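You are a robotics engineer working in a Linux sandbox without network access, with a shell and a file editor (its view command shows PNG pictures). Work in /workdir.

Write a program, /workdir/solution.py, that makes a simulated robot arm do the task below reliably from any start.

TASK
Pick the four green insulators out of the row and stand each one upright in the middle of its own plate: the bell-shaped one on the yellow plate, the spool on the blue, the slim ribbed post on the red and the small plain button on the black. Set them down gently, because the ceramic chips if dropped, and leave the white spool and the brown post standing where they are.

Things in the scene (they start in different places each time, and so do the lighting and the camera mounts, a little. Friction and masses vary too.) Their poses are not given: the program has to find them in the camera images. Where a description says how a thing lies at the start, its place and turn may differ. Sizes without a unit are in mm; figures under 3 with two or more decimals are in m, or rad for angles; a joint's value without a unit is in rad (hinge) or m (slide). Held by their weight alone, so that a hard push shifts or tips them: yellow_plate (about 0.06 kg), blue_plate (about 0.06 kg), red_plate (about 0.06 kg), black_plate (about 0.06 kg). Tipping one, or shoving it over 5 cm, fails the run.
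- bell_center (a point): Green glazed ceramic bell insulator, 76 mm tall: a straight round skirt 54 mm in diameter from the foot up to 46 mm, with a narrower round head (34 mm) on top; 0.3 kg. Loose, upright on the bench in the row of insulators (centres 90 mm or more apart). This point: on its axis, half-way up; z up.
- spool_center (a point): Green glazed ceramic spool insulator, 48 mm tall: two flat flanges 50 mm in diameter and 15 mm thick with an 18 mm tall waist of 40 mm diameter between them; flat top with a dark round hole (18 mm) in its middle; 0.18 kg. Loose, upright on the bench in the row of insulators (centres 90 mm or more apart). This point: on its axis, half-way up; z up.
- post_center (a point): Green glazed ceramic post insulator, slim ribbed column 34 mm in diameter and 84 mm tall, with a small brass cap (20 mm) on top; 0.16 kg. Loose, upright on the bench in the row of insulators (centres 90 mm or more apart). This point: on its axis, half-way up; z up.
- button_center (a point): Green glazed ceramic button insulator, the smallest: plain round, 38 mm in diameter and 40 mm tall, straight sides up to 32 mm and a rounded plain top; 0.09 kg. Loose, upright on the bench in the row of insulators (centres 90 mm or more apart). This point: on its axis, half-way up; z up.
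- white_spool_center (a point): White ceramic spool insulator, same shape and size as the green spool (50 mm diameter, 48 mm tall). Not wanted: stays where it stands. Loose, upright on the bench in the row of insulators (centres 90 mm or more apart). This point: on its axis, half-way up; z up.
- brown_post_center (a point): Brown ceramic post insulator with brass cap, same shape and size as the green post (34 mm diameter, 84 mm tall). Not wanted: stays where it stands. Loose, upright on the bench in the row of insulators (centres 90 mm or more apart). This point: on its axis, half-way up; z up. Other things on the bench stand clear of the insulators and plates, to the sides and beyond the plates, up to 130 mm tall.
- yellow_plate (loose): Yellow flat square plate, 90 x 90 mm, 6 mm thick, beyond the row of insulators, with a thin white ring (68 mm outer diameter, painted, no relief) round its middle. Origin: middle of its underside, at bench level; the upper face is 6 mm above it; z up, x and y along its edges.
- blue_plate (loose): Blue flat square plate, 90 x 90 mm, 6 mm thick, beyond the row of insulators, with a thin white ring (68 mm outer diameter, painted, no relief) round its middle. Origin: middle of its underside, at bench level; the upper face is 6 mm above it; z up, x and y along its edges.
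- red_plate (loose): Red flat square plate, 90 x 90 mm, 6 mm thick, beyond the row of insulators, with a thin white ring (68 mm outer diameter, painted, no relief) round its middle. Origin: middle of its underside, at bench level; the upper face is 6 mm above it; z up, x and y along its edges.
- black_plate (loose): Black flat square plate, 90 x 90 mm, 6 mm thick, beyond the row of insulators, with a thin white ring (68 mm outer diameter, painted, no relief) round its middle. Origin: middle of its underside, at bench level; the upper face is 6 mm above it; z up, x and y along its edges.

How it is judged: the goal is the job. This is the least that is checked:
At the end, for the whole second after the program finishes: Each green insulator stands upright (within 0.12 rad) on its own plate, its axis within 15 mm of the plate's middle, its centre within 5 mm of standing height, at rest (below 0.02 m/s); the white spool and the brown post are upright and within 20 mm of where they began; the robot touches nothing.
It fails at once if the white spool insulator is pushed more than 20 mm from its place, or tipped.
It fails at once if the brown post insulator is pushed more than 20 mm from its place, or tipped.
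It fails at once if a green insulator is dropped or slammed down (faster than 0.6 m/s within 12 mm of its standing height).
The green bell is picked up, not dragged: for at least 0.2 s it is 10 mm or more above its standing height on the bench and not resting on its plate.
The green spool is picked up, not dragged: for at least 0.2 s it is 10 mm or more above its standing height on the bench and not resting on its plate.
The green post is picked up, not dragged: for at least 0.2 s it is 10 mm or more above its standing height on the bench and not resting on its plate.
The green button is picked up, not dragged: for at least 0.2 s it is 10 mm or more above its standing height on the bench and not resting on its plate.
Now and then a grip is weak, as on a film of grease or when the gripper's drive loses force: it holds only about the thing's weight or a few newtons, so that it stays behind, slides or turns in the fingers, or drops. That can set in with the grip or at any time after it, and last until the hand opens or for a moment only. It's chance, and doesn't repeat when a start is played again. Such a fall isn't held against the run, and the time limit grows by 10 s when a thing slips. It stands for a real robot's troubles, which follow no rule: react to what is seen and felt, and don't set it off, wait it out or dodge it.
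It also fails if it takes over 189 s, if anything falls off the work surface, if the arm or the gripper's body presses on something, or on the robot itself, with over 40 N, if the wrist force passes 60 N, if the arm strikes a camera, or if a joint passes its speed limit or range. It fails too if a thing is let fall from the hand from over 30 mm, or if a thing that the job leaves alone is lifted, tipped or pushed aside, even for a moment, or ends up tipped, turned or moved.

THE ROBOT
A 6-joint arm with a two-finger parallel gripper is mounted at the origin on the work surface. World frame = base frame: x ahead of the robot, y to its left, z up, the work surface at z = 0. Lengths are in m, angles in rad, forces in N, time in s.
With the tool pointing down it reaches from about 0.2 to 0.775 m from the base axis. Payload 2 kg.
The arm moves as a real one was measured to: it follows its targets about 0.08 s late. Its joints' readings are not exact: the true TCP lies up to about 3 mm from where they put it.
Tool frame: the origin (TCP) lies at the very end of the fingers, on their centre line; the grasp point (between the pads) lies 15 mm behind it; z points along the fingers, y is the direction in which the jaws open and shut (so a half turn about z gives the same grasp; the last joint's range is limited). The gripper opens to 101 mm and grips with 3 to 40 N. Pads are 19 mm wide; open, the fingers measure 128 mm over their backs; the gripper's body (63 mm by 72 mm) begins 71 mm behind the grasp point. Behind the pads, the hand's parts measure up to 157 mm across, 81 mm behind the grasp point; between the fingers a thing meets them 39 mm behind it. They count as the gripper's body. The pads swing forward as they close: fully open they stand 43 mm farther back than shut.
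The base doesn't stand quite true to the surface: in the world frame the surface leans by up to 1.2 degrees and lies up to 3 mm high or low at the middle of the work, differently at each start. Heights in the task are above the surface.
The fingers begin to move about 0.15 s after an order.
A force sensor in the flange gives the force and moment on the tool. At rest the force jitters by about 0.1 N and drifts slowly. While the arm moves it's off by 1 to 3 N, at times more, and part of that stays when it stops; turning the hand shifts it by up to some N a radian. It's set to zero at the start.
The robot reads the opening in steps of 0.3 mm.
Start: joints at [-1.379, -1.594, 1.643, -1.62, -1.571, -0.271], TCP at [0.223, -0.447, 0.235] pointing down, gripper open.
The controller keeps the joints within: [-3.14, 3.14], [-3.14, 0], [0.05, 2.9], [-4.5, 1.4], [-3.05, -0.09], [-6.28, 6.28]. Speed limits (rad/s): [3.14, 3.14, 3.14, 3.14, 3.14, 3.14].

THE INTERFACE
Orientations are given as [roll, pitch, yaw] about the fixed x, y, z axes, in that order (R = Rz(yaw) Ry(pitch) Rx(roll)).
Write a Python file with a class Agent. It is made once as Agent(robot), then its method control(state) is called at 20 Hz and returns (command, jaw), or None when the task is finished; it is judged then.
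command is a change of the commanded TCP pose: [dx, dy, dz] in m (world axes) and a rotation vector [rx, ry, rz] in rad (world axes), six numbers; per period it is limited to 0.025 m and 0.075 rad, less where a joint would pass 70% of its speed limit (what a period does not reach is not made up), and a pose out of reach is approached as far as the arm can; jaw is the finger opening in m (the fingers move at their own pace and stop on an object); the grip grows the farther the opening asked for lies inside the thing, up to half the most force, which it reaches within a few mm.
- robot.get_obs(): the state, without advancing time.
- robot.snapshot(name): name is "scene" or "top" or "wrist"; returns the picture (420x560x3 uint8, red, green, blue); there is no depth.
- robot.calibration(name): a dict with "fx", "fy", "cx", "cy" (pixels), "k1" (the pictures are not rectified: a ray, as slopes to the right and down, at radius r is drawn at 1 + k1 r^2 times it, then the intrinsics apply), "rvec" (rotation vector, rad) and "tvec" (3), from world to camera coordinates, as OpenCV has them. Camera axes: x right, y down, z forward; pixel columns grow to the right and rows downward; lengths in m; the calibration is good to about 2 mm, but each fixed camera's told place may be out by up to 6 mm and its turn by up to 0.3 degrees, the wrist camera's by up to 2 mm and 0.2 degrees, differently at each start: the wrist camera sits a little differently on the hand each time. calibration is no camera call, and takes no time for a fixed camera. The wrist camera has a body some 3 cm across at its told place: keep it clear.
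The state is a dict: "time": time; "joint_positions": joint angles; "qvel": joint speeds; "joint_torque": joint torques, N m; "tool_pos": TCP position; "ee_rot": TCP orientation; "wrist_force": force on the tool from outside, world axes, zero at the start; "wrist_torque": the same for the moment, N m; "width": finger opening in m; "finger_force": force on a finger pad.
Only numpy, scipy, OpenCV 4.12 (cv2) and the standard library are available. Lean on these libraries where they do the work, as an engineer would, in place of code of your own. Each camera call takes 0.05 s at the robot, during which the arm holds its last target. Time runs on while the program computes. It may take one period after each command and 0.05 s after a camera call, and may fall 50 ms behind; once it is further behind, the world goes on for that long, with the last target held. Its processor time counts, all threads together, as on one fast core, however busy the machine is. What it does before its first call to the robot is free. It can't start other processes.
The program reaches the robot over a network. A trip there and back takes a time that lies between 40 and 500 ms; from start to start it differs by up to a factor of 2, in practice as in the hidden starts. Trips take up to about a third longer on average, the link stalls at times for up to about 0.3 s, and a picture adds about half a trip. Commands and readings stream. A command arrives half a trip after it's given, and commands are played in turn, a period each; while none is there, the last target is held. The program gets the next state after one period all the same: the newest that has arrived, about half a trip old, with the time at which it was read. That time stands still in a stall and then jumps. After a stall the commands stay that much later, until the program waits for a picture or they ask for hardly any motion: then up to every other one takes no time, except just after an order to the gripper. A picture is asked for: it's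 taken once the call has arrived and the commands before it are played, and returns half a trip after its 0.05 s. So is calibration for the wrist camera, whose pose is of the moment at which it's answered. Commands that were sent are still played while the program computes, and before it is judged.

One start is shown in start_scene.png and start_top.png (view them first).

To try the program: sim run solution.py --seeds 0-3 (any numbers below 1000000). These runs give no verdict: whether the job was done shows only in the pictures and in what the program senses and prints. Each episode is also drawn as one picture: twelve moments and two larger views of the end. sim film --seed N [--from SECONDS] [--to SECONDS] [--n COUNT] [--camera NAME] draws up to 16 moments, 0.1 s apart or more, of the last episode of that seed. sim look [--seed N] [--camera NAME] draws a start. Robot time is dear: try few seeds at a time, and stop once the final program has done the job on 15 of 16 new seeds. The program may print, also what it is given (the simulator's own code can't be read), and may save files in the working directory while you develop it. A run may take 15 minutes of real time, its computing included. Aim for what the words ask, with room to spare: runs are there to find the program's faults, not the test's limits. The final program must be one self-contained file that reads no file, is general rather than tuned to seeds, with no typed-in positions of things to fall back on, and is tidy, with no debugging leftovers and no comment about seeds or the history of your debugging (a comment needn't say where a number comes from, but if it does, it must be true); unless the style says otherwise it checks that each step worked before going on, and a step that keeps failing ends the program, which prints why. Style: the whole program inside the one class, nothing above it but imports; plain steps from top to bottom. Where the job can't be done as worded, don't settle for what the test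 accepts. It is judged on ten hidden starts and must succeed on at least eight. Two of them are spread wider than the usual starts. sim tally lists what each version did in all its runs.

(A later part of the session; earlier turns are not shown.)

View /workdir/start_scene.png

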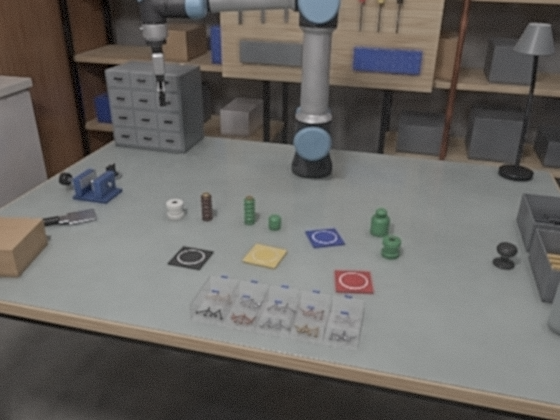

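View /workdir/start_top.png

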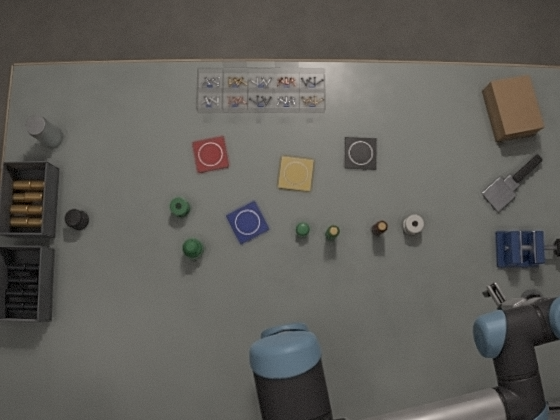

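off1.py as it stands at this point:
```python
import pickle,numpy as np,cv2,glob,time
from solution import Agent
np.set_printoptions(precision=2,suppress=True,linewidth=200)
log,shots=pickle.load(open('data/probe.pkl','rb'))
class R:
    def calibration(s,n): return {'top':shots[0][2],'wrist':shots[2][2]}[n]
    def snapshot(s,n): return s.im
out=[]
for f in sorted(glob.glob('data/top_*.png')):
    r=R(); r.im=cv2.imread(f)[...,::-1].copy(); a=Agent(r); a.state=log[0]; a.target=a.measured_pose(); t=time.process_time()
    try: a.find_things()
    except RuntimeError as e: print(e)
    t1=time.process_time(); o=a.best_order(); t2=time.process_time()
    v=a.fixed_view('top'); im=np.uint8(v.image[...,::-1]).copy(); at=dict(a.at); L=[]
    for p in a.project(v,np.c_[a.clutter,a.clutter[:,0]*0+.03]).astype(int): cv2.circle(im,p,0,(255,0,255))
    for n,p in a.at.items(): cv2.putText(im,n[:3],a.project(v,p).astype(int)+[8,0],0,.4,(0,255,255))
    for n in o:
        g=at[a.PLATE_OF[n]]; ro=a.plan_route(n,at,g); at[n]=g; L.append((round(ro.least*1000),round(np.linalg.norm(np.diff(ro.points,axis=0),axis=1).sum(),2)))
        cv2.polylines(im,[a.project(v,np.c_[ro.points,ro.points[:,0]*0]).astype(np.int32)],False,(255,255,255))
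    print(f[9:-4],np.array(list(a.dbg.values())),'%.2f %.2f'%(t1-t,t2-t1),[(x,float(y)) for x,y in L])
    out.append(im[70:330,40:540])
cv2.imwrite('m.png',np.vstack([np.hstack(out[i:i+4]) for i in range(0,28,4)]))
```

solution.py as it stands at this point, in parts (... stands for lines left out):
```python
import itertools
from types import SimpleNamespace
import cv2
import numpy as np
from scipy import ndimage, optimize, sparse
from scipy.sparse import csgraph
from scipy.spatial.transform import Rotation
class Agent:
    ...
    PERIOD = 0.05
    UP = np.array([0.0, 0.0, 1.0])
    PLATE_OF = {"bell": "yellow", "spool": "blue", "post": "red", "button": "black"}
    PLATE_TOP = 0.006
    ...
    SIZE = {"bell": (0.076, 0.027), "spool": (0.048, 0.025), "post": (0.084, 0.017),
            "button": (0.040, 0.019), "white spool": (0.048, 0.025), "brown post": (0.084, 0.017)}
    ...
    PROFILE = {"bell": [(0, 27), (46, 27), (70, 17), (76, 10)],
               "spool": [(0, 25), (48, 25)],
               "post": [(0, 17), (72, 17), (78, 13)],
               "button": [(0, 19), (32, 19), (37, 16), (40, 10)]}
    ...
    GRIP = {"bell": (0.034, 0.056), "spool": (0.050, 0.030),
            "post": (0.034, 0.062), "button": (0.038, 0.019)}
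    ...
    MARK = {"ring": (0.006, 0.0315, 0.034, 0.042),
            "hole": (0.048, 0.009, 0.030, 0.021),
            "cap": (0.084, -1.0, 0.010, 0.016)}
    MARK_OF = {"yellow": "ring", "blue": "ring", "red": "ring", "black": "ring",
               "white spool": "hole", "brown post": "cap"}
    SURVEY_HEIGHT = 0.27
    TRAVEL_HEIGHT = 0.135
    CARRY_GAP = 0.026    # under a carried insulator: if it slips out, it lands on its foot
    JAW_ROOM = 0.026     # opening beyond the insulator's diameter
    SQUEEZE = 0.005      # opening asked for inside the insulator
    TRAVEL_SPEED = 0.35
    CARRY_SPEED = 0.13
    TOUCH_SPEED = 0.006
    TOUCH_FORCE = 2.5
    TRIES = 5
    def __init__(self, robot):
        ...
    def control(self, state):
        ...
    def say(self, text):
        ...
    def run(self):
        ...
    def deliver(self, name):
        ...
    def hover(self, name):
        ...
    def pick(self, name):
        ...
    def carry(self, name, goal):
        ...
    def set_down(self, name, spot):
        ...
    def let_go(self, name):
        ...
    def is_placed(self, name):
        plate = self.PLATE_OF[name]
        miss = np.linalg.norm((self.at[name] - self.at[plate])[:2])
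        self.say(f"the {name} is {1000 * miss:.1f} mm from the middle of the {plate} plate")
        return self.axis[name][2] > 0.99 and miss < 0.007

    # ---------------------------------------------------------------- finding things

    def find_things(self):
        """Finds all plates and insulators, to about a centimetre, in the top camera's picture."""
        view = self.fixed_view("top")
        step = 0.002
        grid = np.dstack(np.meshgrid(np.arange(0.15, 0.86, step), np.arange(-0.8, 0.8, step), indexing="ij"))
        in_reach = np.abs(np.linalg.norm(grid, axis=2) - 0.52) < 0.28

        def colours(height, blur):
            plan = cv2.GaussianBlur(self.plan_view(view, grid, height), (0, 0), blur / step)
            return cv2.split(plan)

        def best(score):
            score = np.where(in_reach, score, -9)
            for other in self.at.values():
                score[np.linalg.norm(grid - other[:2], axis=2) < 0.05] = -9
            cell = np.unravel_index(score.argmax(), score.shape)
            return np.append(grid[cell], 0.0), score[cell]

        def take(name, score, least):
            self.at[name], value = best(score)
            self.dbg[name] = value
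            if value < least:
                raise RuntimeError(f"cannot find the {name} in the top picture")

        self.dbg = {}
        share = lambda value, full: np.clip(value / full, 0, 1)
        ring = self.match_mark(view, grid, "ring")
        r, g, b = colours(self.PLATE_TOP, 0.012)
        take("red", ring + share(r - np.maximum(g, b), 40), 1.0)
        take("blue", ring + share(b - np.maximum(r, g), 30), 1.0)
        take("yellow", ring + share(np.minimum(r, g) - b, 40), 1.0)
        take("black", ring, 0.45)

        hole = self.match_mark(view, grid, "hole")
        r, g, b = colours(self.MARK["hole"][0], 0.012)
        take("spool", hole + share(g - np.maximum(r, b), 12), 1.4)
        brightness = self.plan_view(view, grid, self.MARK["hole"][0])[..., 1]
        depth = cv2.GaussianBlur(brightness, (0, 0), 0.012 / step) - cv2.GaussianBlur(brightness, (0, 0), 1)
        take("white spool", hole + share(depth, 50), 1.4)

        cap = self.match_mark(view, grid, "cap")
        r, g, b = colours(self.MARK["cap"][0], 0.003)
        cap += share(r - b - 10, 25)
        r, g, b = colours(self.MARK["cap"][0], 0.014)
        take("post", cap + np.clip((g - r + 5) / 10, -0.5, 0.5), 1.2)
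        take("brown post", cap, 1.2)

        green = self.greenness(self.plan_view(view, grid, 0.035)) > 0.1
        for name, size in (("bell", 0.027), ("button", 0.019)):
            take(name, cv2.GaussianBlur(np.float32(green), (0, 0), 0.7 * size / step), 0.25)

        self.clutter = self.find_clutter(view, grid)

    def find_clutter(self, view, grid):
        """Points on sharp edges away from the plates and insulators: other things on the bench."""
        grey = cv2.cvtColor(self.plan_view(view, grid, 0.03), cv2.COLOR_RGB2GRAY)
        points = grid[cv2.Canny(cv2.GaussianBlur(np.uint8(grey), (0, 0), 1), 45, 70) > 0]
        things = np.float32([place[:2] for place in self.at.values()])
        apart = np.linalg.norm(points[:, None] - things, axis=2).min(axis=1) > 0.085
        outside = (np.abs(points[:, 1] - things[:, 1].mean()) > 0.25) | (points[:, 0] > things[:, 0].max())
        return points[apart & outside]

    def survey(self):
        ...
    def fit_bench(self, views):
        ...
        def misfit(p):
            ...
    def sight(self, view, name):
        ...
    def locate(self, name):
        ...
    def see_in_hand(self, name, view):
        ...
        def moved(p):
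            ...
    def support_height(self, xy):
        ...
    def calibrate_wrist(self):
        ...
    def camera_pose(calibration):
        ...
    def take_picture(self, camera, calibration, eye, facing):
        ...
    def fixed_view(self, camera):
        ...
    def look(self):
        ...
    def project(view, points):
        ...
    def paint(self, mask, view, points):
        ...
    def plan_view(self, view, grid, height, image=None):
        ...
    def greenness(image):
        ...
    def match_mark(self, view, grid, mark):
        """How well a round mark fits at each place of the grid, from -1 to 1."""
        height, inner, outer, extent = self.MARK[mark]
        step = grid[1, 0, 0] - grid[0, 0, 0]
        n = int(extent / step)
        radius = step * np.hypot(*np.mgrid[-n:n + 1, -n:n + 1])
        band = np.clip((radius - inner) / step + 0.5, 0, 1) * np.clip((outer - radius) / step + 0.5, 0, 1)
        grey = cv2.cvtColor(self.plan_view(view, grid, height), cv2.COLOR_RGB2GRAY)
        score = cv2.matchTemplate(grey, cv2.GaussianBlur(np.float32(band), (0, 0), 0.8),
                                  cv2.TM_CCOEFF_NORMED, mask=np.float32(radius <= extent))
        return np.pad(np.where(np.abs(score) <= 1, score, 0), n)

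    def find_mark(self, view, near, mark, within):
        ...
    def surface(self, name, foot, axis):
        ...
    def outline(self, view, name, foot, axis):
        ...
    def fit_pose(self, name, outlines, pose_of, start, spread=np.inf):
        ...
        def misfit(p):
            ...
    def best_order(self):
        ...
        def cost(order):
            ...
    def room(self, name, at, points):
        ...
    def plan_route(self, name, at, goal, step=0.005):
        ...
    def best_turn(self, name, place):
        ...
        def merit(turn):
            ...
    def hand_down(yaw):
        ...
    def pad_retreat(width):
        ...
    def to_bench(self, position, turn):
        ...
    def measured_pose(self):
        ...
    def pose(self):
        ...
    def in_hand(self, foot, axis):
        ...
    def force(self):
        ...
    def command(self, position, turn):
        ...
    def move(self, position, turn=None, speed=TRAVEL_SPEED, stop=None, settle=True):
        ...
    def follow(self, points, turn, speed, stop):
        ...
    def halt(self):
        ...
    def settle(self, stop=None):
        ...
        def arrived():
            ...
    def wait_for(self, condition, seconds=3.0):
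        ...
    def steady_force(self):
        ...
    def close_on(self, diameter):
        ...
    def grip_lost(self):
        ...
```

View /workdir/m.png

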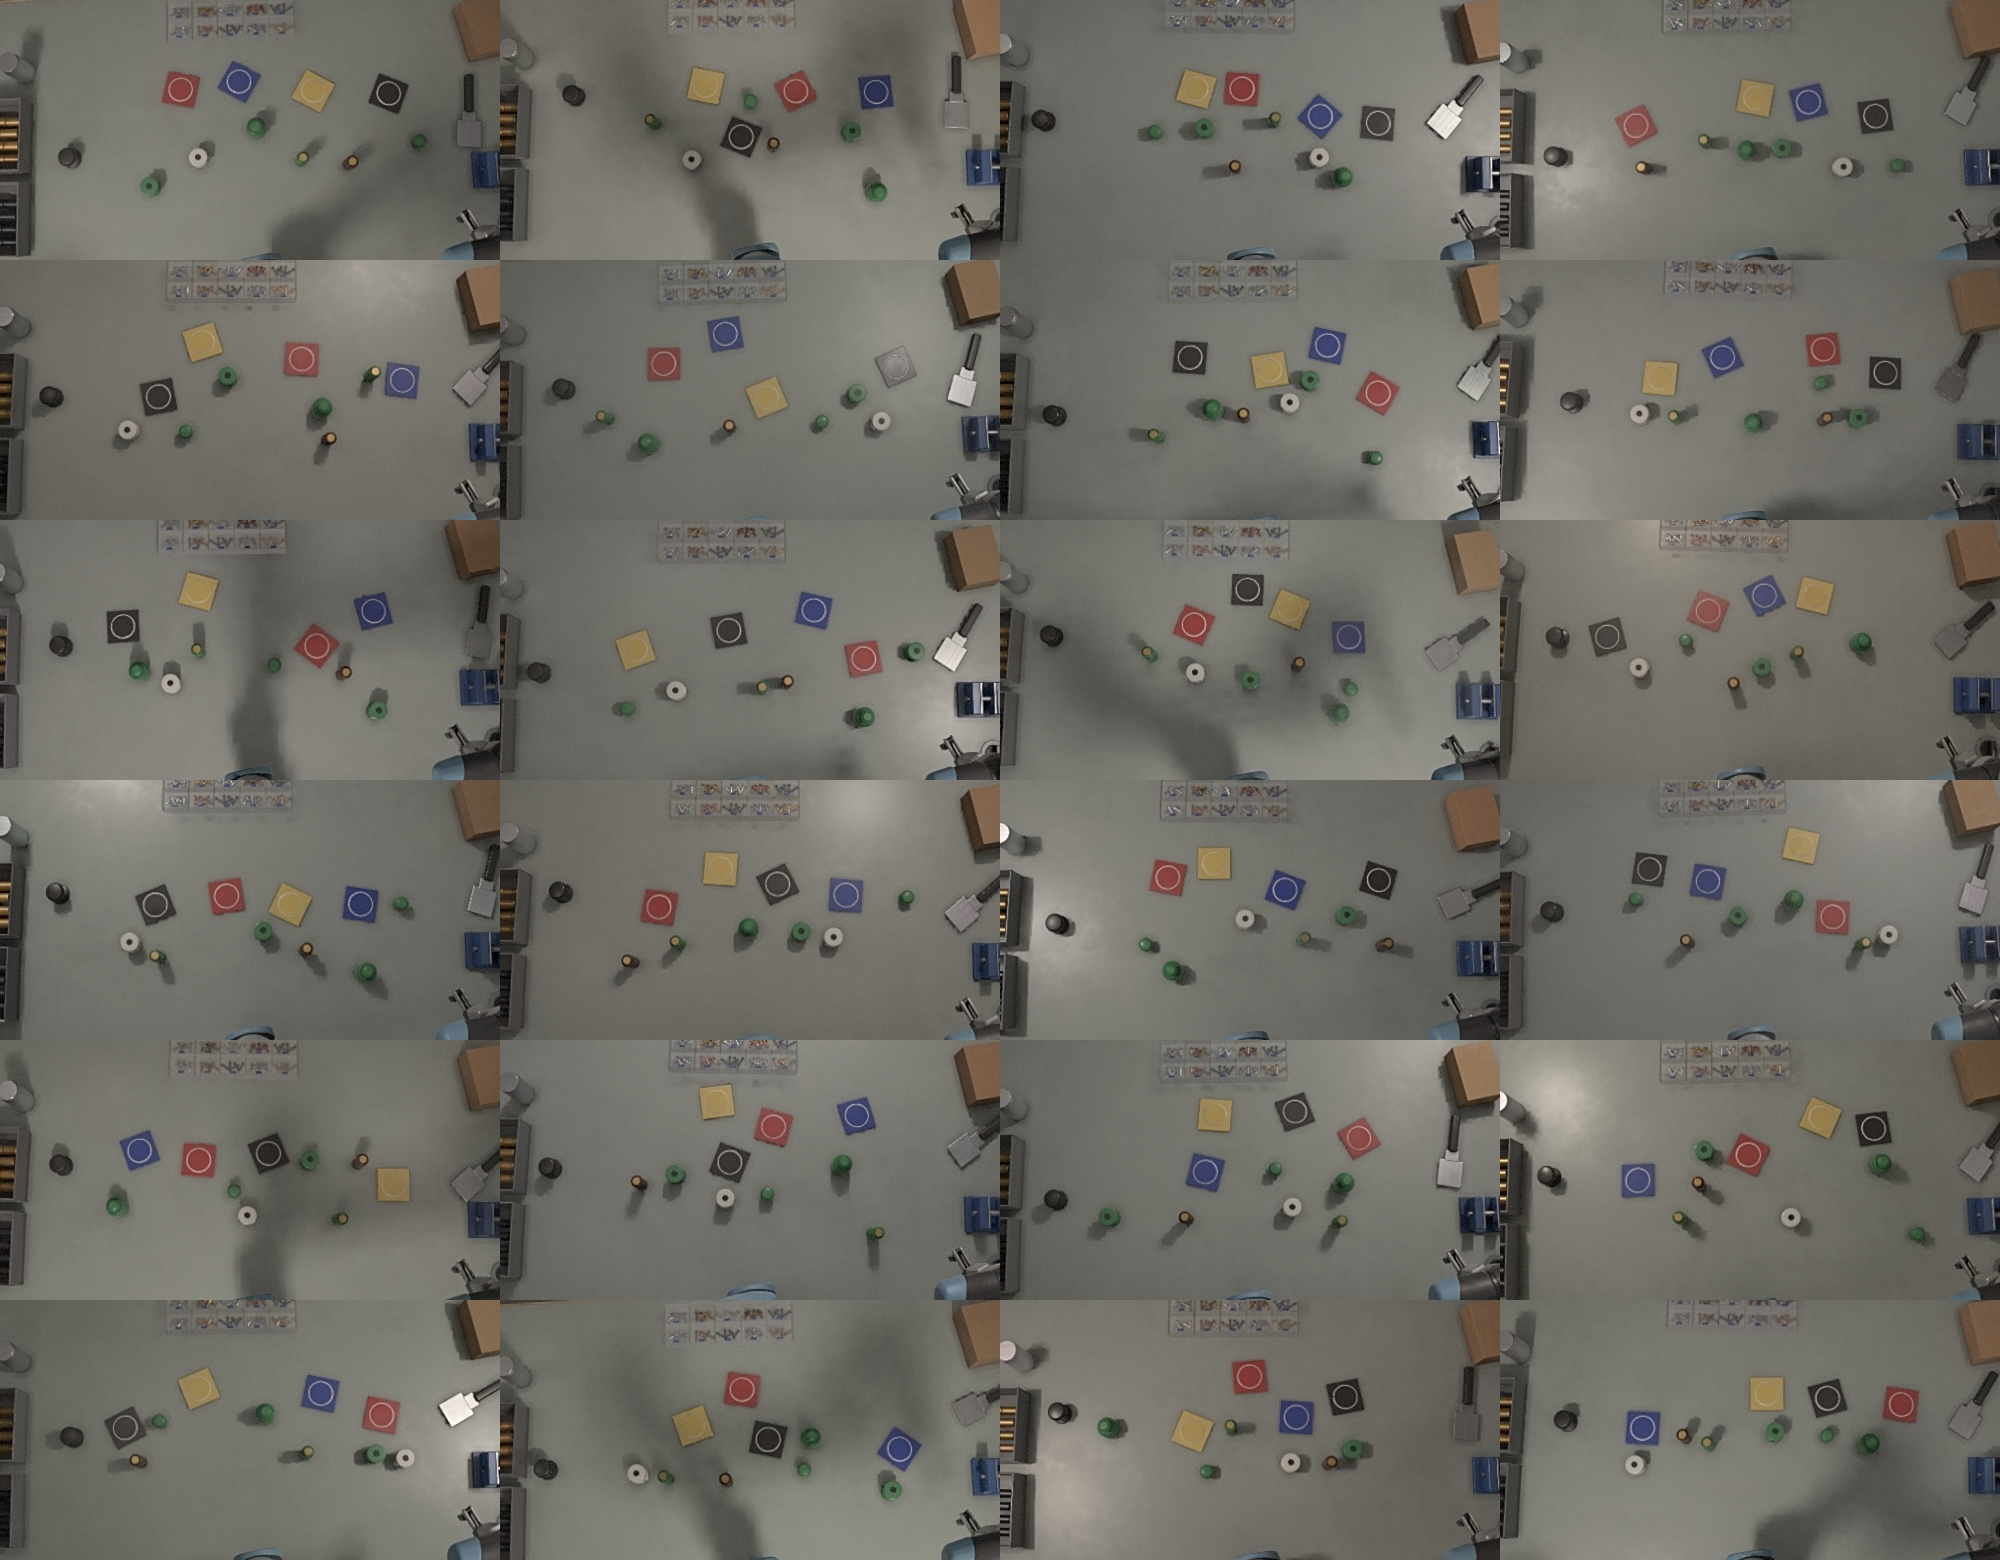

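```bash
cd /workdir; f=$(sim look --seed 15 --camera scene | awk '{print $2}'); cp $f data/scene_15.png; python3 -c "
import cv2,numpy as np
a=cv2.imread('data/top_15.png')[130:250,360:520]; b=cv2.imread('data/scene_15.png')[170:290,80:240]
cv2.imwrite('m.png',cv2.resize(np.hstack([a,b]),None,fx=5,fy=5,interpolation=cv2.INTER_CUBIC))"
```

View /workdir/m.png

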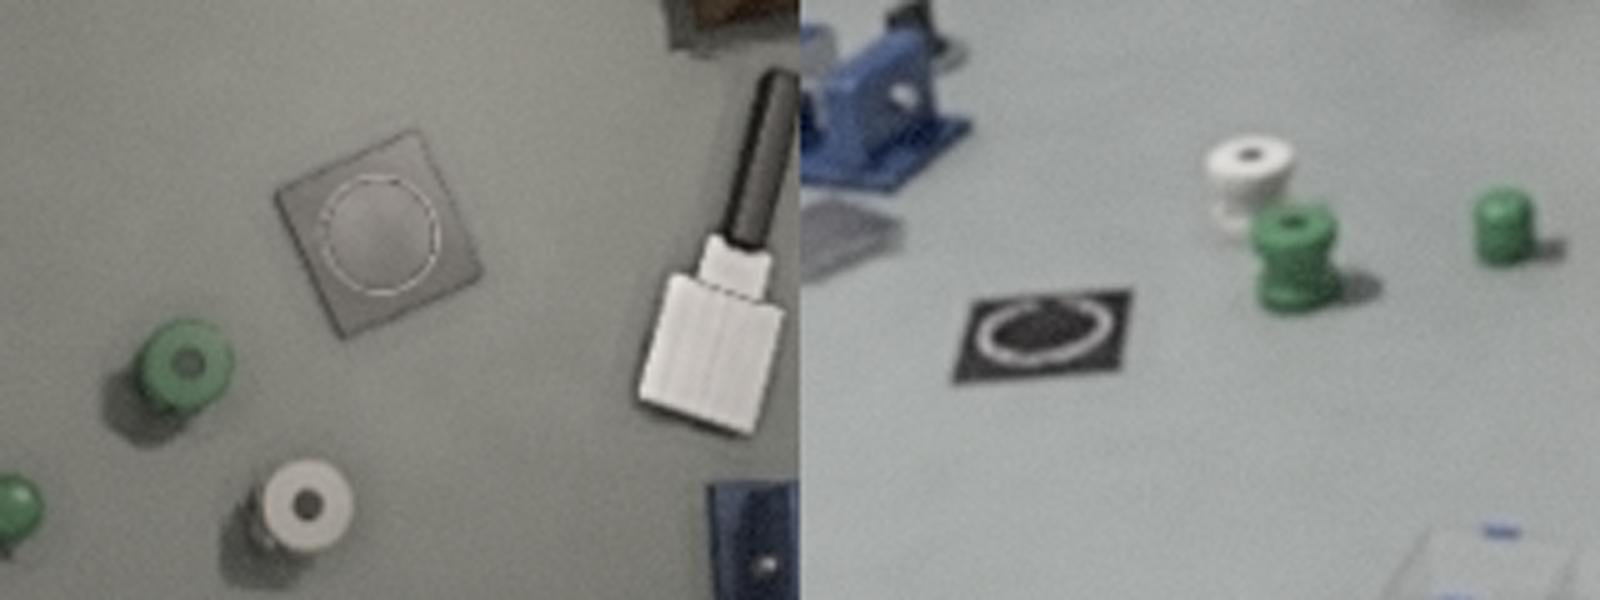

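```bash
cd /workdir; python3 - <<'E'
s=open('solution.py').read()
a=s.index('    def find_things'); b=s.index('    def find_clutter')
s=s[:a]+'''    def find_things(self):
        """Finds all plates and insulators roughly: from above, or from the front if glare hides one."""
        grid = np.dstack(np.meshgrid(np.arange(0.2, 0.86, 0.002), np.arange(-0.72, 0.72, 0.002), indexing="ij"))
        free = np.linalg.norm(grid, axis=2) < 0.8
        top = self.fixed_view("top")
        from_top, from_front = self.likeness(top, grid), None
        self.dbg = {}
        for name, score in from_top.items():
            if score[free].max() < 0.65:
                from_front = from_front or self.likeness(self.fixed_view("scene"), grid)
                score = np.maximum(score, from_front[name])
            if score[free].max() < 0.5:
                raise RuntimeError(f"cannot find the {name} in the pictures")
            self.dbg[name] = score[free].max()
            place = grid[free][score[free].argmax()]
            free &= np.linalg.norm(grid - place, axis=2) > 0.05
            self.at[name] = np.append(place, 0.0)
        self.clutter = self.find_clutter(top, grid)

    def likeness(self, view, grid):
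        """For each thing, the plainest first, how much each place of the grid looks like it (up to 1)."""
        step = grid[1, 0, 0] - grid[0, 0, 0]
        blur = lambda image, size: cv2.GaussianBlur(image, (0, 0), size / step)
        share = lambda value, full: np.clip(value / full, 0, 1)
        score = {}

        ring = self.match_mark(view, grid, "ring")
        r, g, b = cv2.split(blur(self.plan_view(view, grid, self.PLATE_TOP), 0.012))
        score["red"] = (ring + share(r - np.maximum(g, b), 40)) / 2
        score["blue"] = (ring + share(b - np.maximum(r, g), 30)) / 2
        score["yellow"] = (ring + share(np.minimum(r, g) - b, 40)) / 2
        score["black"] = ring

        hole = self.match_mark(view, grid, "hole")
        plan = self.plan_view(view, grid, self.MARK["hole"][0])
        r, g, b = cv2.split(blur(plan, 0.012))
        score["spool"] = (hole + share(g - np.maximum(r, b), 12)) / 2
        score["white spool"] = (hole + share(g - blur(plan[..., 1], 0.002), 40)) / 2

        plan = self.plan_view(view, grid, self.MARK["cap"][0])
        r, g, b = cv2.split(blur(plan, 0.003))
        cap = (self.match_mark(view, grid, "cap") + share(r - b - 10, 25)) / 2
        r, g, b = cv2.split(blur(plan, 0.014))
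        score["post"] = cap + np.clip((g - r) / 30, -0.4, 0.1)
        score["brown post"] = cap

        green = np.float32(self.greenness(self.plan_view(view, grid, 0.035)) > 0.1)
        for name in ("bell", "button"):
            score[name] = 1.4 * blur(green, 0.7 * self.SIZE[name][1])
        return score

'''+s[b:]
s=s.replace('''        score = cv2.matchTemplate(grey, cv2.GaussianBlur(np.float32(band), (0, 0), 0.8),
                                  cv2.TM_CCOEFF_NORMED, mask=np.float32(radius <= extent))
''','''        band = cv2.GaussianBlur(np.float32(band), (0, 0), 0.8)
        if mark == "ring":    # a thin line: leave out the broad shades of glare and shadow
            grey, band = (image - cv2.GaussianBlur(image, (0, 0), 0.004 / step) for image in (grey, band))
        score = cv2.matchTemplate(grey, band, cv2.TM_CCOEFF_NORMED, mask=np.float32(radius <= extent))
''')
open('solution.py','w').write(s)
E
sed -i "s/return {'top':shots\[0\]\[2\],/return {'scene':shots[1][2],'top':shots[0][2],/; s/def snapshot(s,n): return s.im/def snapshot(s,n): return s.im if n=='top' else (print('SCENE'),cv2.imread('data\/scene_15.png')[...,::-1].copy())[1]/" off1.py; python3 off1.py
cat > off2.py <<'E'
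import pickle,numpy as np,cv2,glob,time
from solution import Agent
np.set_printoptions(precision=4,suppress=True,linewidth=200)
log,shots=pickle.load(open('data/probe.pkl','rb'))
class R:
    def calibration(s,n): return {'scene':shots[1][2],'top':shots[0][2],'wrist':shots[2][2]}[n]
    def snapshot(s,n): return shots[0][1] if n=='top' else shots[1][1] if n=='scene' else s.im
r=R(); a=Agent(r); a.state=log[0]; a.target=a.measured_pose(); a.calibrate_wrist(); a.find_things(); print(a.at)
grid = np.dstack(np.meshgrid(np.arange(0.2, 0.86, 0.002), np.arange(-0.72, 0.72, 0.002), indexing="ij"))
for n,sc in a.likeness(a.fixed_view('scene'),grid).items(): print('scene',n,sc.max(),grid.reshape(-1,2)[sc.argmax()], sc[np.linalg.norm(grid-a.at[n][:2],axis=2)<.04].max())
V=[]
for i in (3,4,5,6,8):
    r.im=shots[i][1]; a.state=shots[i][3]; g=a.look(); next(g)
    try: next(g)
    except StopIteration as e: V.append(e.value)
t=time.process_time(); a.fit_bench(V); print(time.process_time()-t)
for w,f in zip(a.dbg['which'],a.dbg['fit']): print(w,f)
print(a.dbg['p'],a.at)
out=[]
for v in V+V[:1]:
    im=np.uint8(v.image[...,::-1]).copy(); im[v.hidden>0,2]+=60
    for n in a.SIZE:
        p=a.origin+a.level.apply(a.surface(n,a.at[n],a.UP)); cv2.polylines(im,[cv2.convexHull(np.int32(a.project(v,p).round()))],True,(0,255,255))
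    out.append(im)
cv2.imwrite('m2.png',np.vstack([np.hstack(out[:3]),np.hstack(out[3:])]))
E
python3 off2.py
```

```text
0 [0.89 0.94 0.65 0.85 0.98 0.99 0.93 0.95 0.92 0.91] 0.55 0.14 [(30, 0.42), (36, 0.19), (33, 0.38), (55, 0.28)]
SCENE
1 [0.93 0.92 0.65 0.88 0.98 0.99 0.92 0.96 0.92 0.94] 1.15 0.16 [(32, 0.21), (61, 0.14), (104, 0.13), (36, 0.83)]
10 [0.9  0.92 0.75 0.9  0.98 0.98 0.96 0.97 0.9  0.96] 0.65 0.14 [(119, 0.16), (32, 0.41), (30, 0.39), (75, 0.2)]
11 [0.94 0.94 0.69 0.86 0.97 0.98 0.91 0.95 0.92 0.92] 0.56 0.08 [(32, 0.74), (23, 0.1), (35, 0.41), (126, 0.14)]
12 [0.96 0.95 0.75 0.84 0.98 0.99 0.91 0.96 0.91 0.96] 0.46 0.08 [(108, 0.13), (36, 0.32), (29, 0.51), (34, 0.69)]
13 [0.9  0.93 0.77 0.91 0.98 0.99 0.9  0.98 0.86 0.95] 0.47 0.09 [(61, 0.16), (26, 0.16), (64, 0.16), (70, 0.21)]
14 [0.97 0.94 0.72 0.84 0.98 0.99 0.81 0.96 0.89 0.89] 0.47 0.10 [(89, 0.2), (34, 0.39), (54, 0.13), (34, 0.5)]
SCENE
15 [0.93 0.93 0.7  0.59 0.91 0.99 0.97 0.97 0.9  0.84] 0.95 0.10 [(38, 0.42), (80, 0.21), (34, 0.36), (47, 0.27)]
16 [0.95 0.95 0.79 0.86 0.98 0.99 1.03 0.97 0.95 0.93] 0.44 0.09 [(22, 0.12), (33, 0.65), (35, 0.67), (31, 0.2)]
17 [0.92 0.91 0.65 0.87 0.97 0.99 0.86 0.98 0.84 0.86] 0.42 0.08 [(49, 0.31), (52, 0.47), (32, 0.19), (31, 0.44)]
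18 [0.95 0.94 0.67 0.82 0.99 0.98 0.98 0.94 0.93 0.9 ] 0.47 0.11 [(33, 0.28), (34, 0.47), (34, 0.28), (54, 0.33)]
19 [0.93 0.92 0.7  0.81 0.94 0.98 0.94 0.97 0.91 0.9 ] 0.44 0.10 [(33, 0.69), (30, 0.47), (16, 0.37), (44, 0.32)]
2 [0.94 0.94 0.76 0.89 0.99 0.98 0.84 0.96 0.91 0.97] 0.43 0.11 [(32, 0.52), (30, 0.33), (68, 0.28), (30, 0.64)]
20 [0.89 0.78 0.69 0.79 0.97 0.98 0.98 0.97 0.78 0.83] 0.45 0.09 [(25, 0.34), (26, 0.38), (33, 0.53), (75, 0.14)]
SCENE
21 [0.92 0.93 0.64 0.86 0.98 0.99 0.85 0.95 0.9  0.7 ] 0.75 0.09 [(100, 0.19), (26, 0.2), (35, 0.28), (30, 0.22)]
22 [0.92 0.94 0.8  0.85 0.98 0.98 0.93 0.97 0.96 1.  ] 0.43 0.09 [(64, 0.73), (42, 0.25), (35, 0.42), (32, 0.27)]
23 [0.93 0.92 0.73 0.9  0.98 0.98 0.92 0.96 0.89 0.94] 0.43 0.10 [(28, 0.18), (31, 0.41), (99, 0.2), (73, 0.12)]
24 [0.89 0.89 0.71 0.83 0.98 0.98 0.93 0.91 0.89 0.89] 0.50 0.15 [(67, 0.19), (30, 0.45), (36, 0.34), (32, 0.71)]
SCENE
25 [0.93 0.87 0.64 0.76 0.98 0.99 0.89 0.95 0.83 0.88] 1.08 0.15 [(32, 0.1), (67, 0.17), (83, 0.13), (104, 0.1)]
26 [0.94 0.91 0.69 0.89 0.97 0.98 0.91 0.97 0.92 0.86] 0.66 0.14 [(13, 0.14), (31, 0.52), (30, 0.77), (36, 0.43)]
SCENE
27 [0.91 0.94 0.63 0.85 0.98 0.98 0.91 0.94 0.92 0.89] 1.12 0.15 [(33, 0.4), (32, 0.14), (26, 0.6), (33, 0.44)]
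SCENE
28 [0.94 0.9  0.64 0.78 0.98 0.98 0.86 0.94 0.92 0.88] 1.07 0.14 [(30, 0.29), (46, 0.41), (69, 0.3), (50, 0.18)]
29 [0.94 0.94 0.76 0.89 0.99 0.99 0.88 0.95 0.98 1.01] 0.62 0.16 [(30, 0.36), (36, 0.21), (32, 0.2), (33, 0.29)]
3 [0.94 0.91 0.68 0.82 0.98 0.98 0.91 0.92 0.93 0.88] 0.62 0.16 [(36, 0.19), (37, 0.18), (30, 0.33), (48, 0.19)]
30 [0.93 0.93 0.73 0.87 0.98 0.99 0.93 0.97 0.92 0.92] 0.60 0.14 [(68, 0.26), (19, 0.22), (93, 0.21), (37, 0.1)]
SCENE
31 [0.93 0.96 0.64 0.88 0.98 0.98 0.98 0.95 0.93 0.94] 1.09 0.16 [(185, 0.12), (22, 0.14), (27, 0.39), (33, 0.34)]
SCENE
32 [0.96 0.94 0.64 0.89 0.99 0.99 0.89 0.96 0.91 0.86] 1.06 0.14 [(14, 0.2), (92, 0.16), (88, 0.22), (23, 0.49)]
33 [0.91 0.94 0.78 0.9  0.98 0.99 0.99 0.97 0.96 0.95] 0.63 0.15 [(48, 0.11), (36, 0.32), (33, 0.4), (16, 0.57)]
4 [0.89 0.92 0.72 0.87 0.96 0.98 0.96 0.94 0.89 0.95] 0.60 0.11 [(31, 0.21), (15, 0.37), (31, 0.69), (34, 0.71)]
5 [0.94 0.9  0.76 0.78 0.98 0.98 1.   0.94 0.95 0.88] 0.47 0.11 [(52, 0.27), (31, 0.22), (42, 0.18), (36, 0.25)]
6 [0.93 0.95 0.7  0.9  0.98 0.99 0.89 0.93 0.88 0.85] 0.45 0.09 [(39, 0.15), (70, 0.31), (15, 0.11), (60, 0.28)]
{'red': array([ 0.604, -0.328,  0.   ]), 'blue': array([0.666, 0.004, 0.   ]), 'yellow': array([0.522, 0.298, 0.   ]), 'black': array([0.516, 0.018, 0.   ]), 'spool': array([ 0.506, -0.134,  0.   ]), 'white spool': array([ 0.394, -0.348,  0.   ]), 'post': array([0.386, 0.424, 0.   ]), 'brown post': array([0.602, 0.11 , 0.   ]), 'bell': array([0.462, 0.19 , 0.   ]), 'button': array([ 0.44 , -0.096,  0.   ])}
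scene red 0.7754476 [ 0.624 -0.332] 0.7754476
scene blue 0.8307 [0.686 0.   ] 0.8307
scene yellow 0.61098117 [0.532 0.284] 0.61098117
scene black 0.66139996 [0.686 0.   ] 0.5221745
scene spool 0.9282625 [ 0.526 -0.14 ] 0.9282625
scene white spool 0.9608233 [ 0.41  -0.352] 0.9608233
scene post 0.82839805 [0.396 0.418] 0.82839805
scene brown post 0.89800864 [0.396 0.418] 0.6085409
scene bell 1.0914097 [0.48  0.182] 1.0914097
scene button 1.2937478 [0.476 0.182] 1.0811343
[ 18.4 s] the wrist camera has not seen the red
[ 18.4 s] the wrist camera has not seen the blue
[ 18.4 s] the wrist camera has not seen the brown post
[ 18.4 s] the wrist camera has not seen the bell
[ 18.4 s] bench +2.0 mm high, leaning 0.42 degrees
0.5019004429999998
yellow [-0.0314  0.1433]
yellow [ 0.0137 -0.052 ]
yellow [ 0.0249 -0.0852]
black [ 2.0093 -0.6505]
black [-0.3356  0.1395]
black [-0.7257  0.4359]
spool [ 0.8517 -0.348 ]
spool [-0.8581  0.3284]
white spool [ 1.112  -0.3868]
white spool [-1.1482  0.3902]
post [ 0.1386 -0.0189]
post [-0.1492  0.0523]
button [ 0.0267 -0.0169]
[ 0.002  -0.0055 -0.0047  0.0028 -0.0065] {'red': array([ 0.6068, -0.3345,  0.    ]), 'blue': array([ 0.6688, -0.0025,  0.    ]), 'yellow': array([0.5255, 0.2919, 0.    ]), 'black': array([0.5179, 0.0108, 0.    ]), 'spool': array([ 0.5085, -0.1422,  0.    ]), 'white spool': array([ 0.3957, -0.3543,  0.    ]), 'post': array([0.3878, 0.421 , 0.    ]), 'brown post': array([0.6048, 0.1035, 0.    ]), 'bell': array([0.4648, 0.1835, 0.    ]), 'button': array([ 0.4456, -0.1042,  0.    ])}
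```

View /workdir/m.png

View /workdir/m2.png

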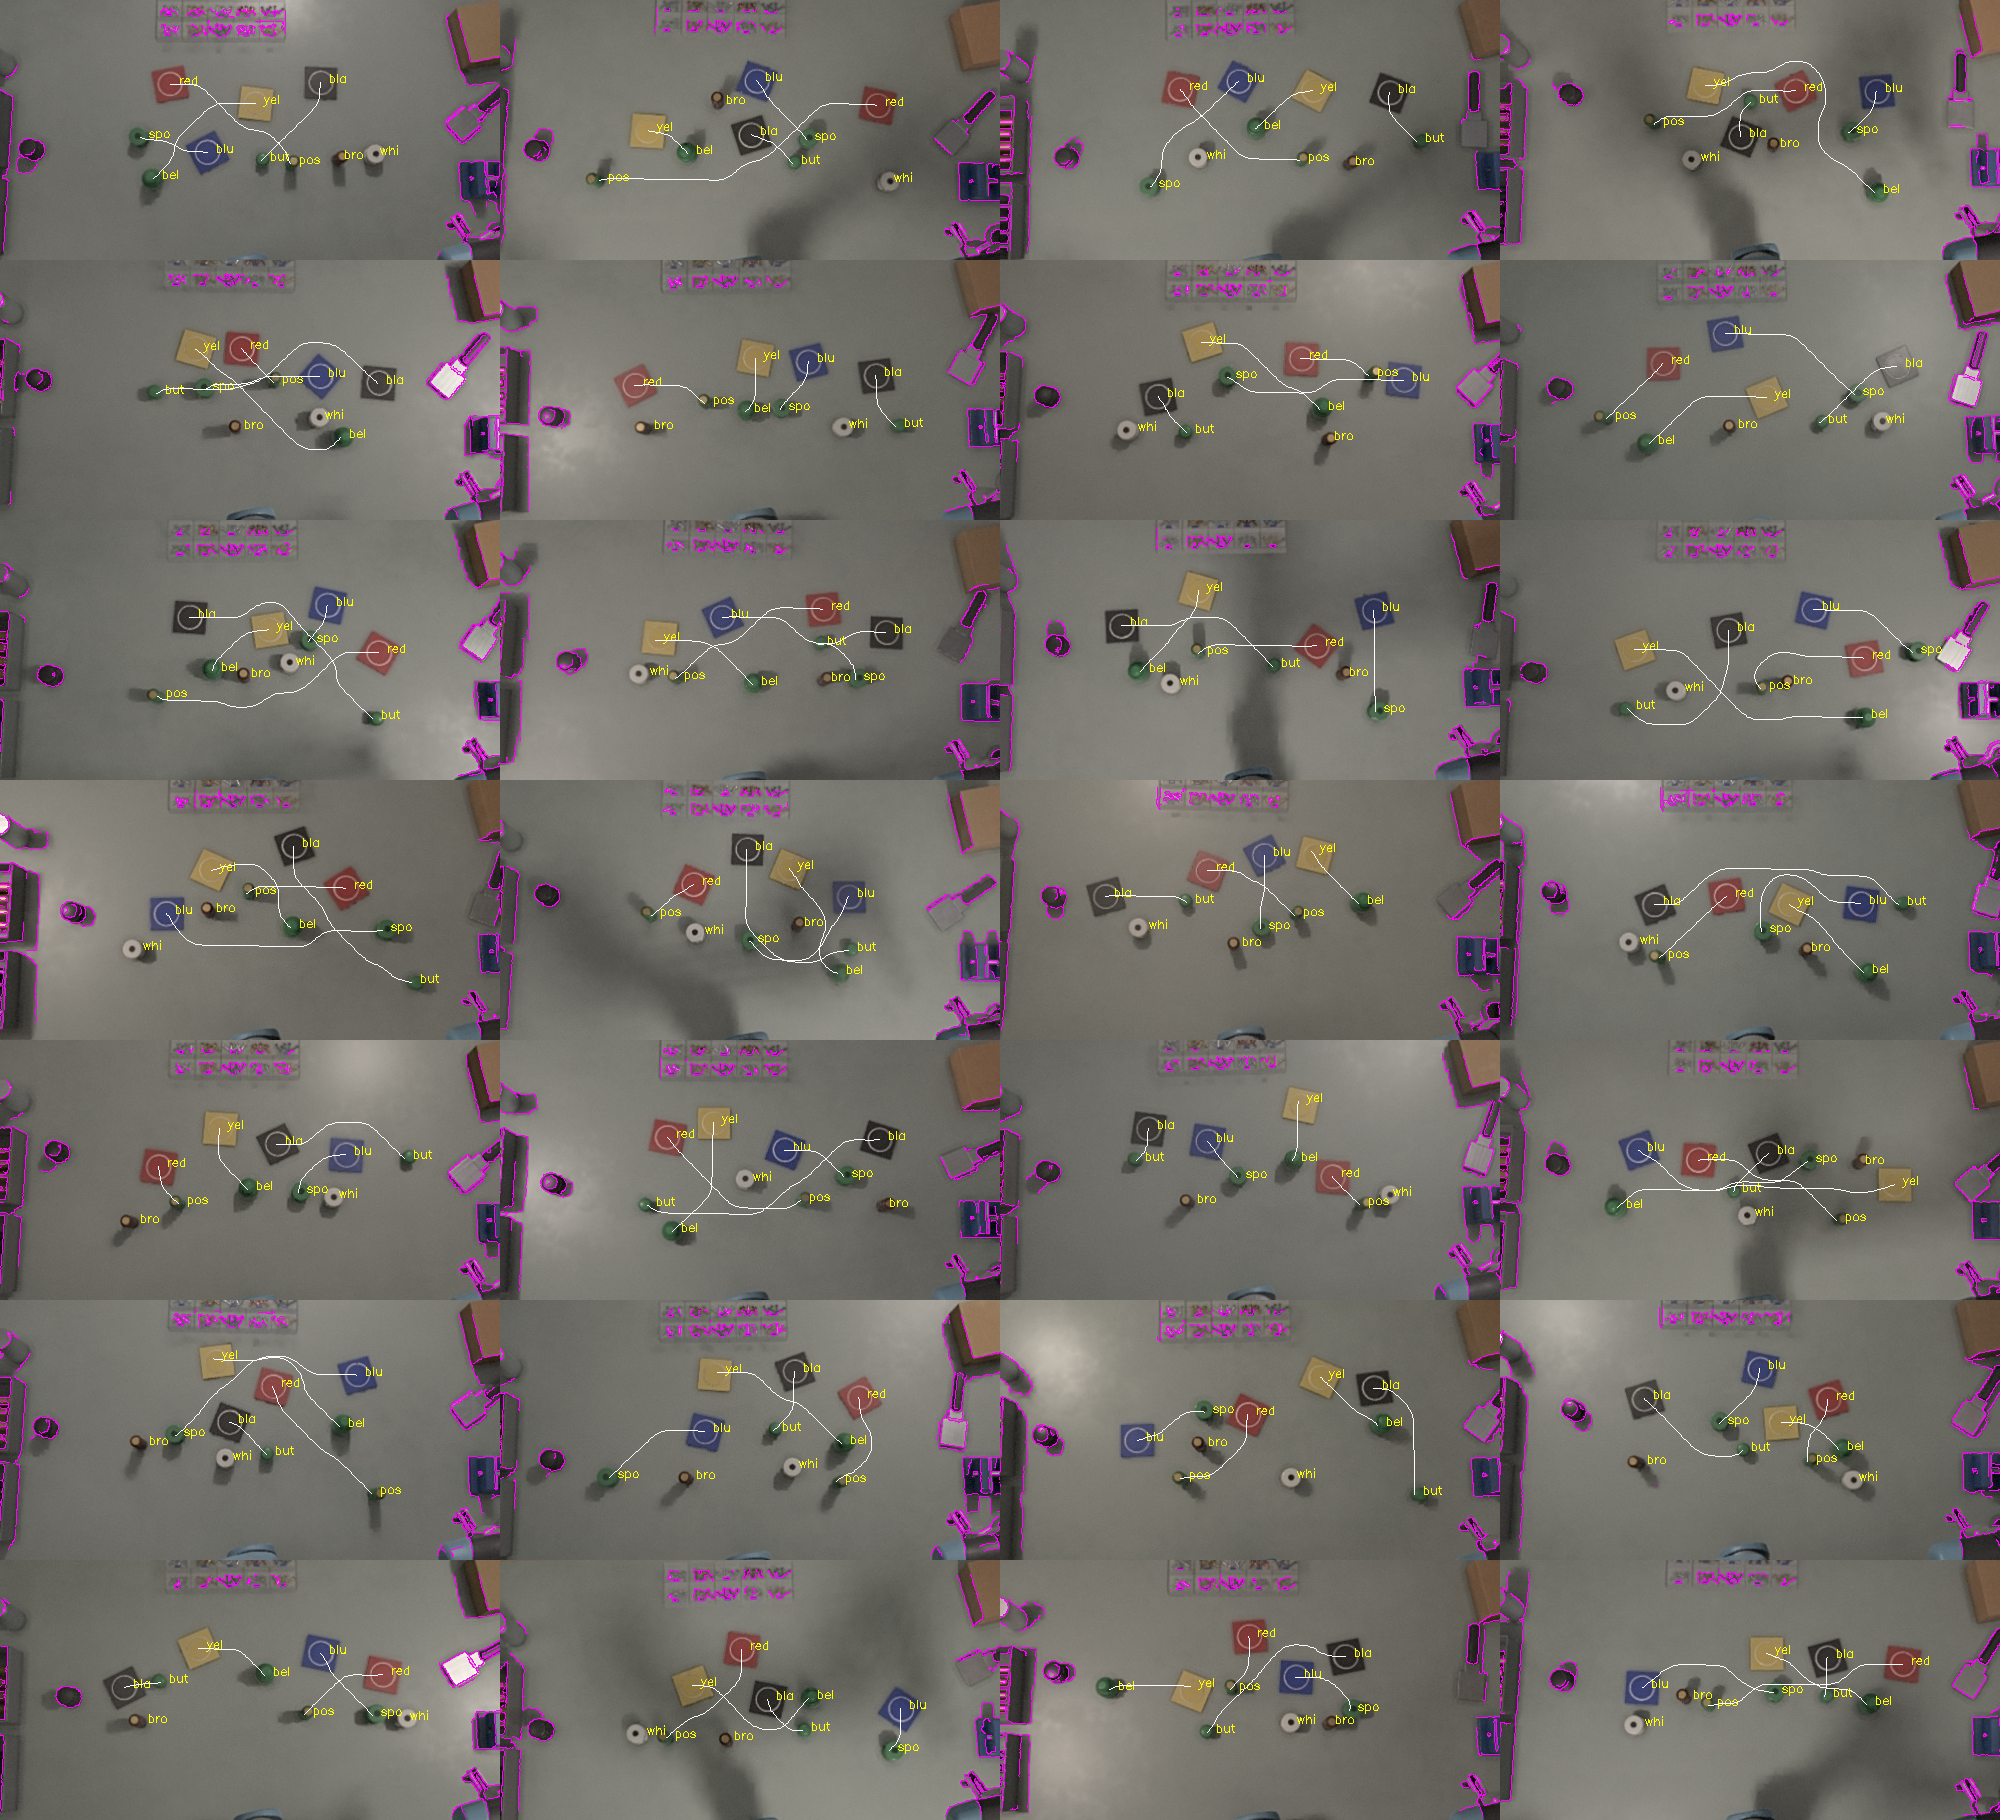

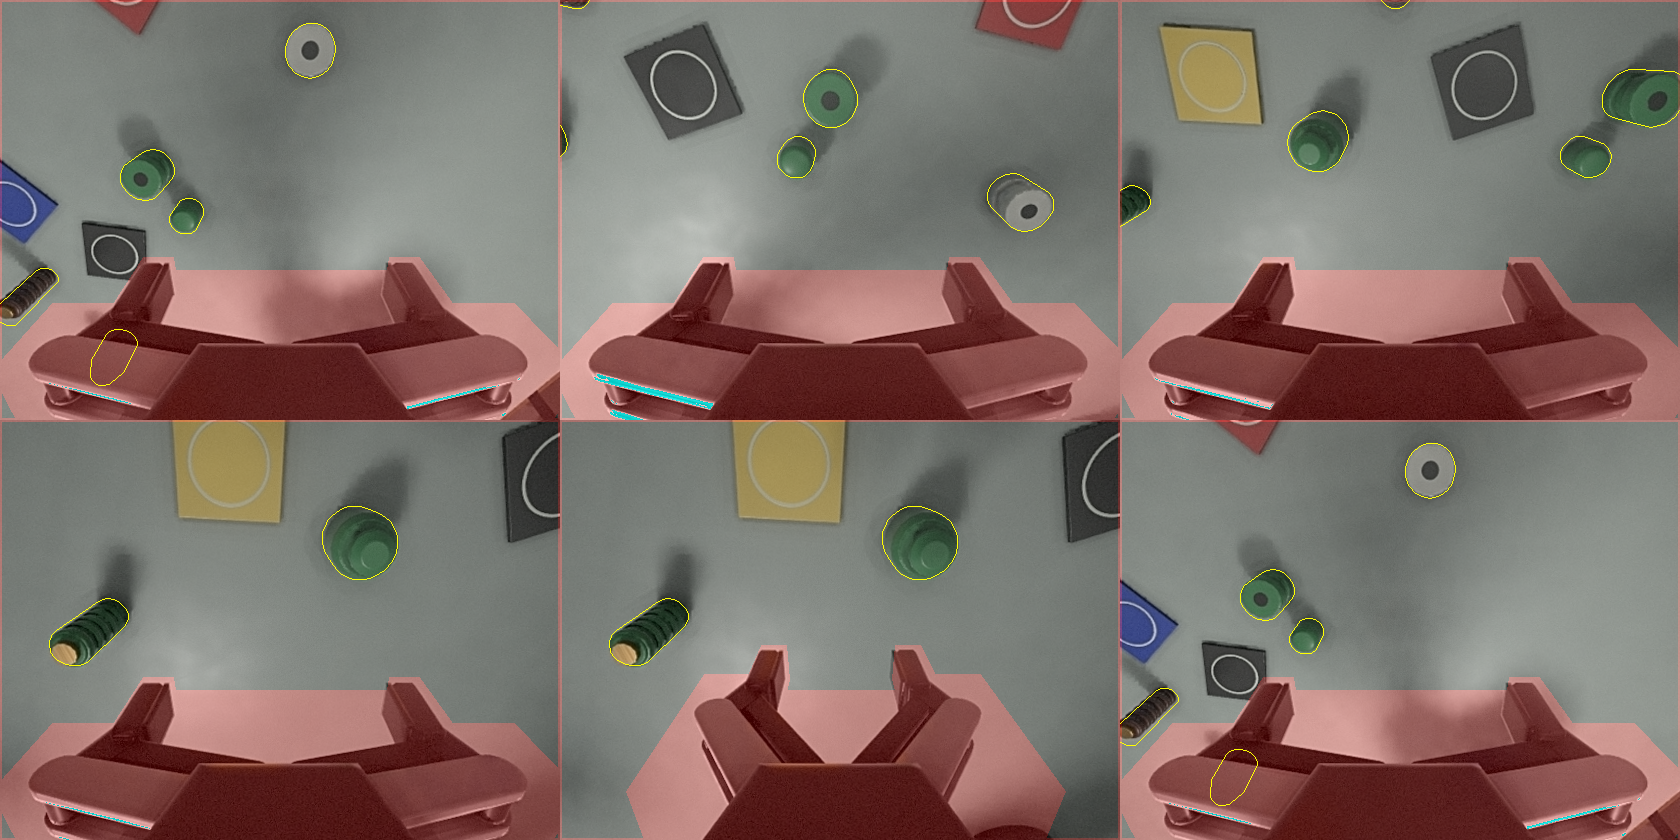

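```bash
cd /workdir; cat >> off2.py <<'E'
rows=[[],[],[]]
for v,n in ((V[3],'bell'),(V[2],'bell'),(V[2],'button'),(V[1],'button'),(V[0],'spool'),(V[3],'post')):
    c=a.project(v,a.at[n]+[0,0,.035]).astype(int); sl=np.s_[c[1]-50:c[1]+50,max(c[0]-50,0):c[0]+50]
    g=a.greenness(v.image)
    f=lambda x:cv2.resize(x[sl],(300,300),interpolation=cv2.INTER_NEAREST)
    rows[0].append(f(np.uint8(np.clip(v.image[...,::-1]*1.5,0,255))));rows[1].append(f(cv2.applyColorMap(np.uint8(np.clip(g*640,0,255)),cv2.COLORMAP_JET)))
    rows[2].append(f(np.uint8(np.dstack([g>.07,g>.1,g>.15])*255)))
    print(np.median(g[:250]),np.percentile(g[:250],[10,90]))
cv2.imwrite('m2.png',np.vstack([np.hstack(r) for r in rows]))
E
python3 off2.py | tail -6
```

View /workdir/m2.png

```text
0.034513146 [0.0075 0.0391]
0.034525413 [0.012  0.0413]
0.034525413 [0.012  0.0413]
0.033460207 [0.0161 0.0376]
0.034118623 [0.0287 0.0372]
0.034513146 [0.0075 0.0391]
```

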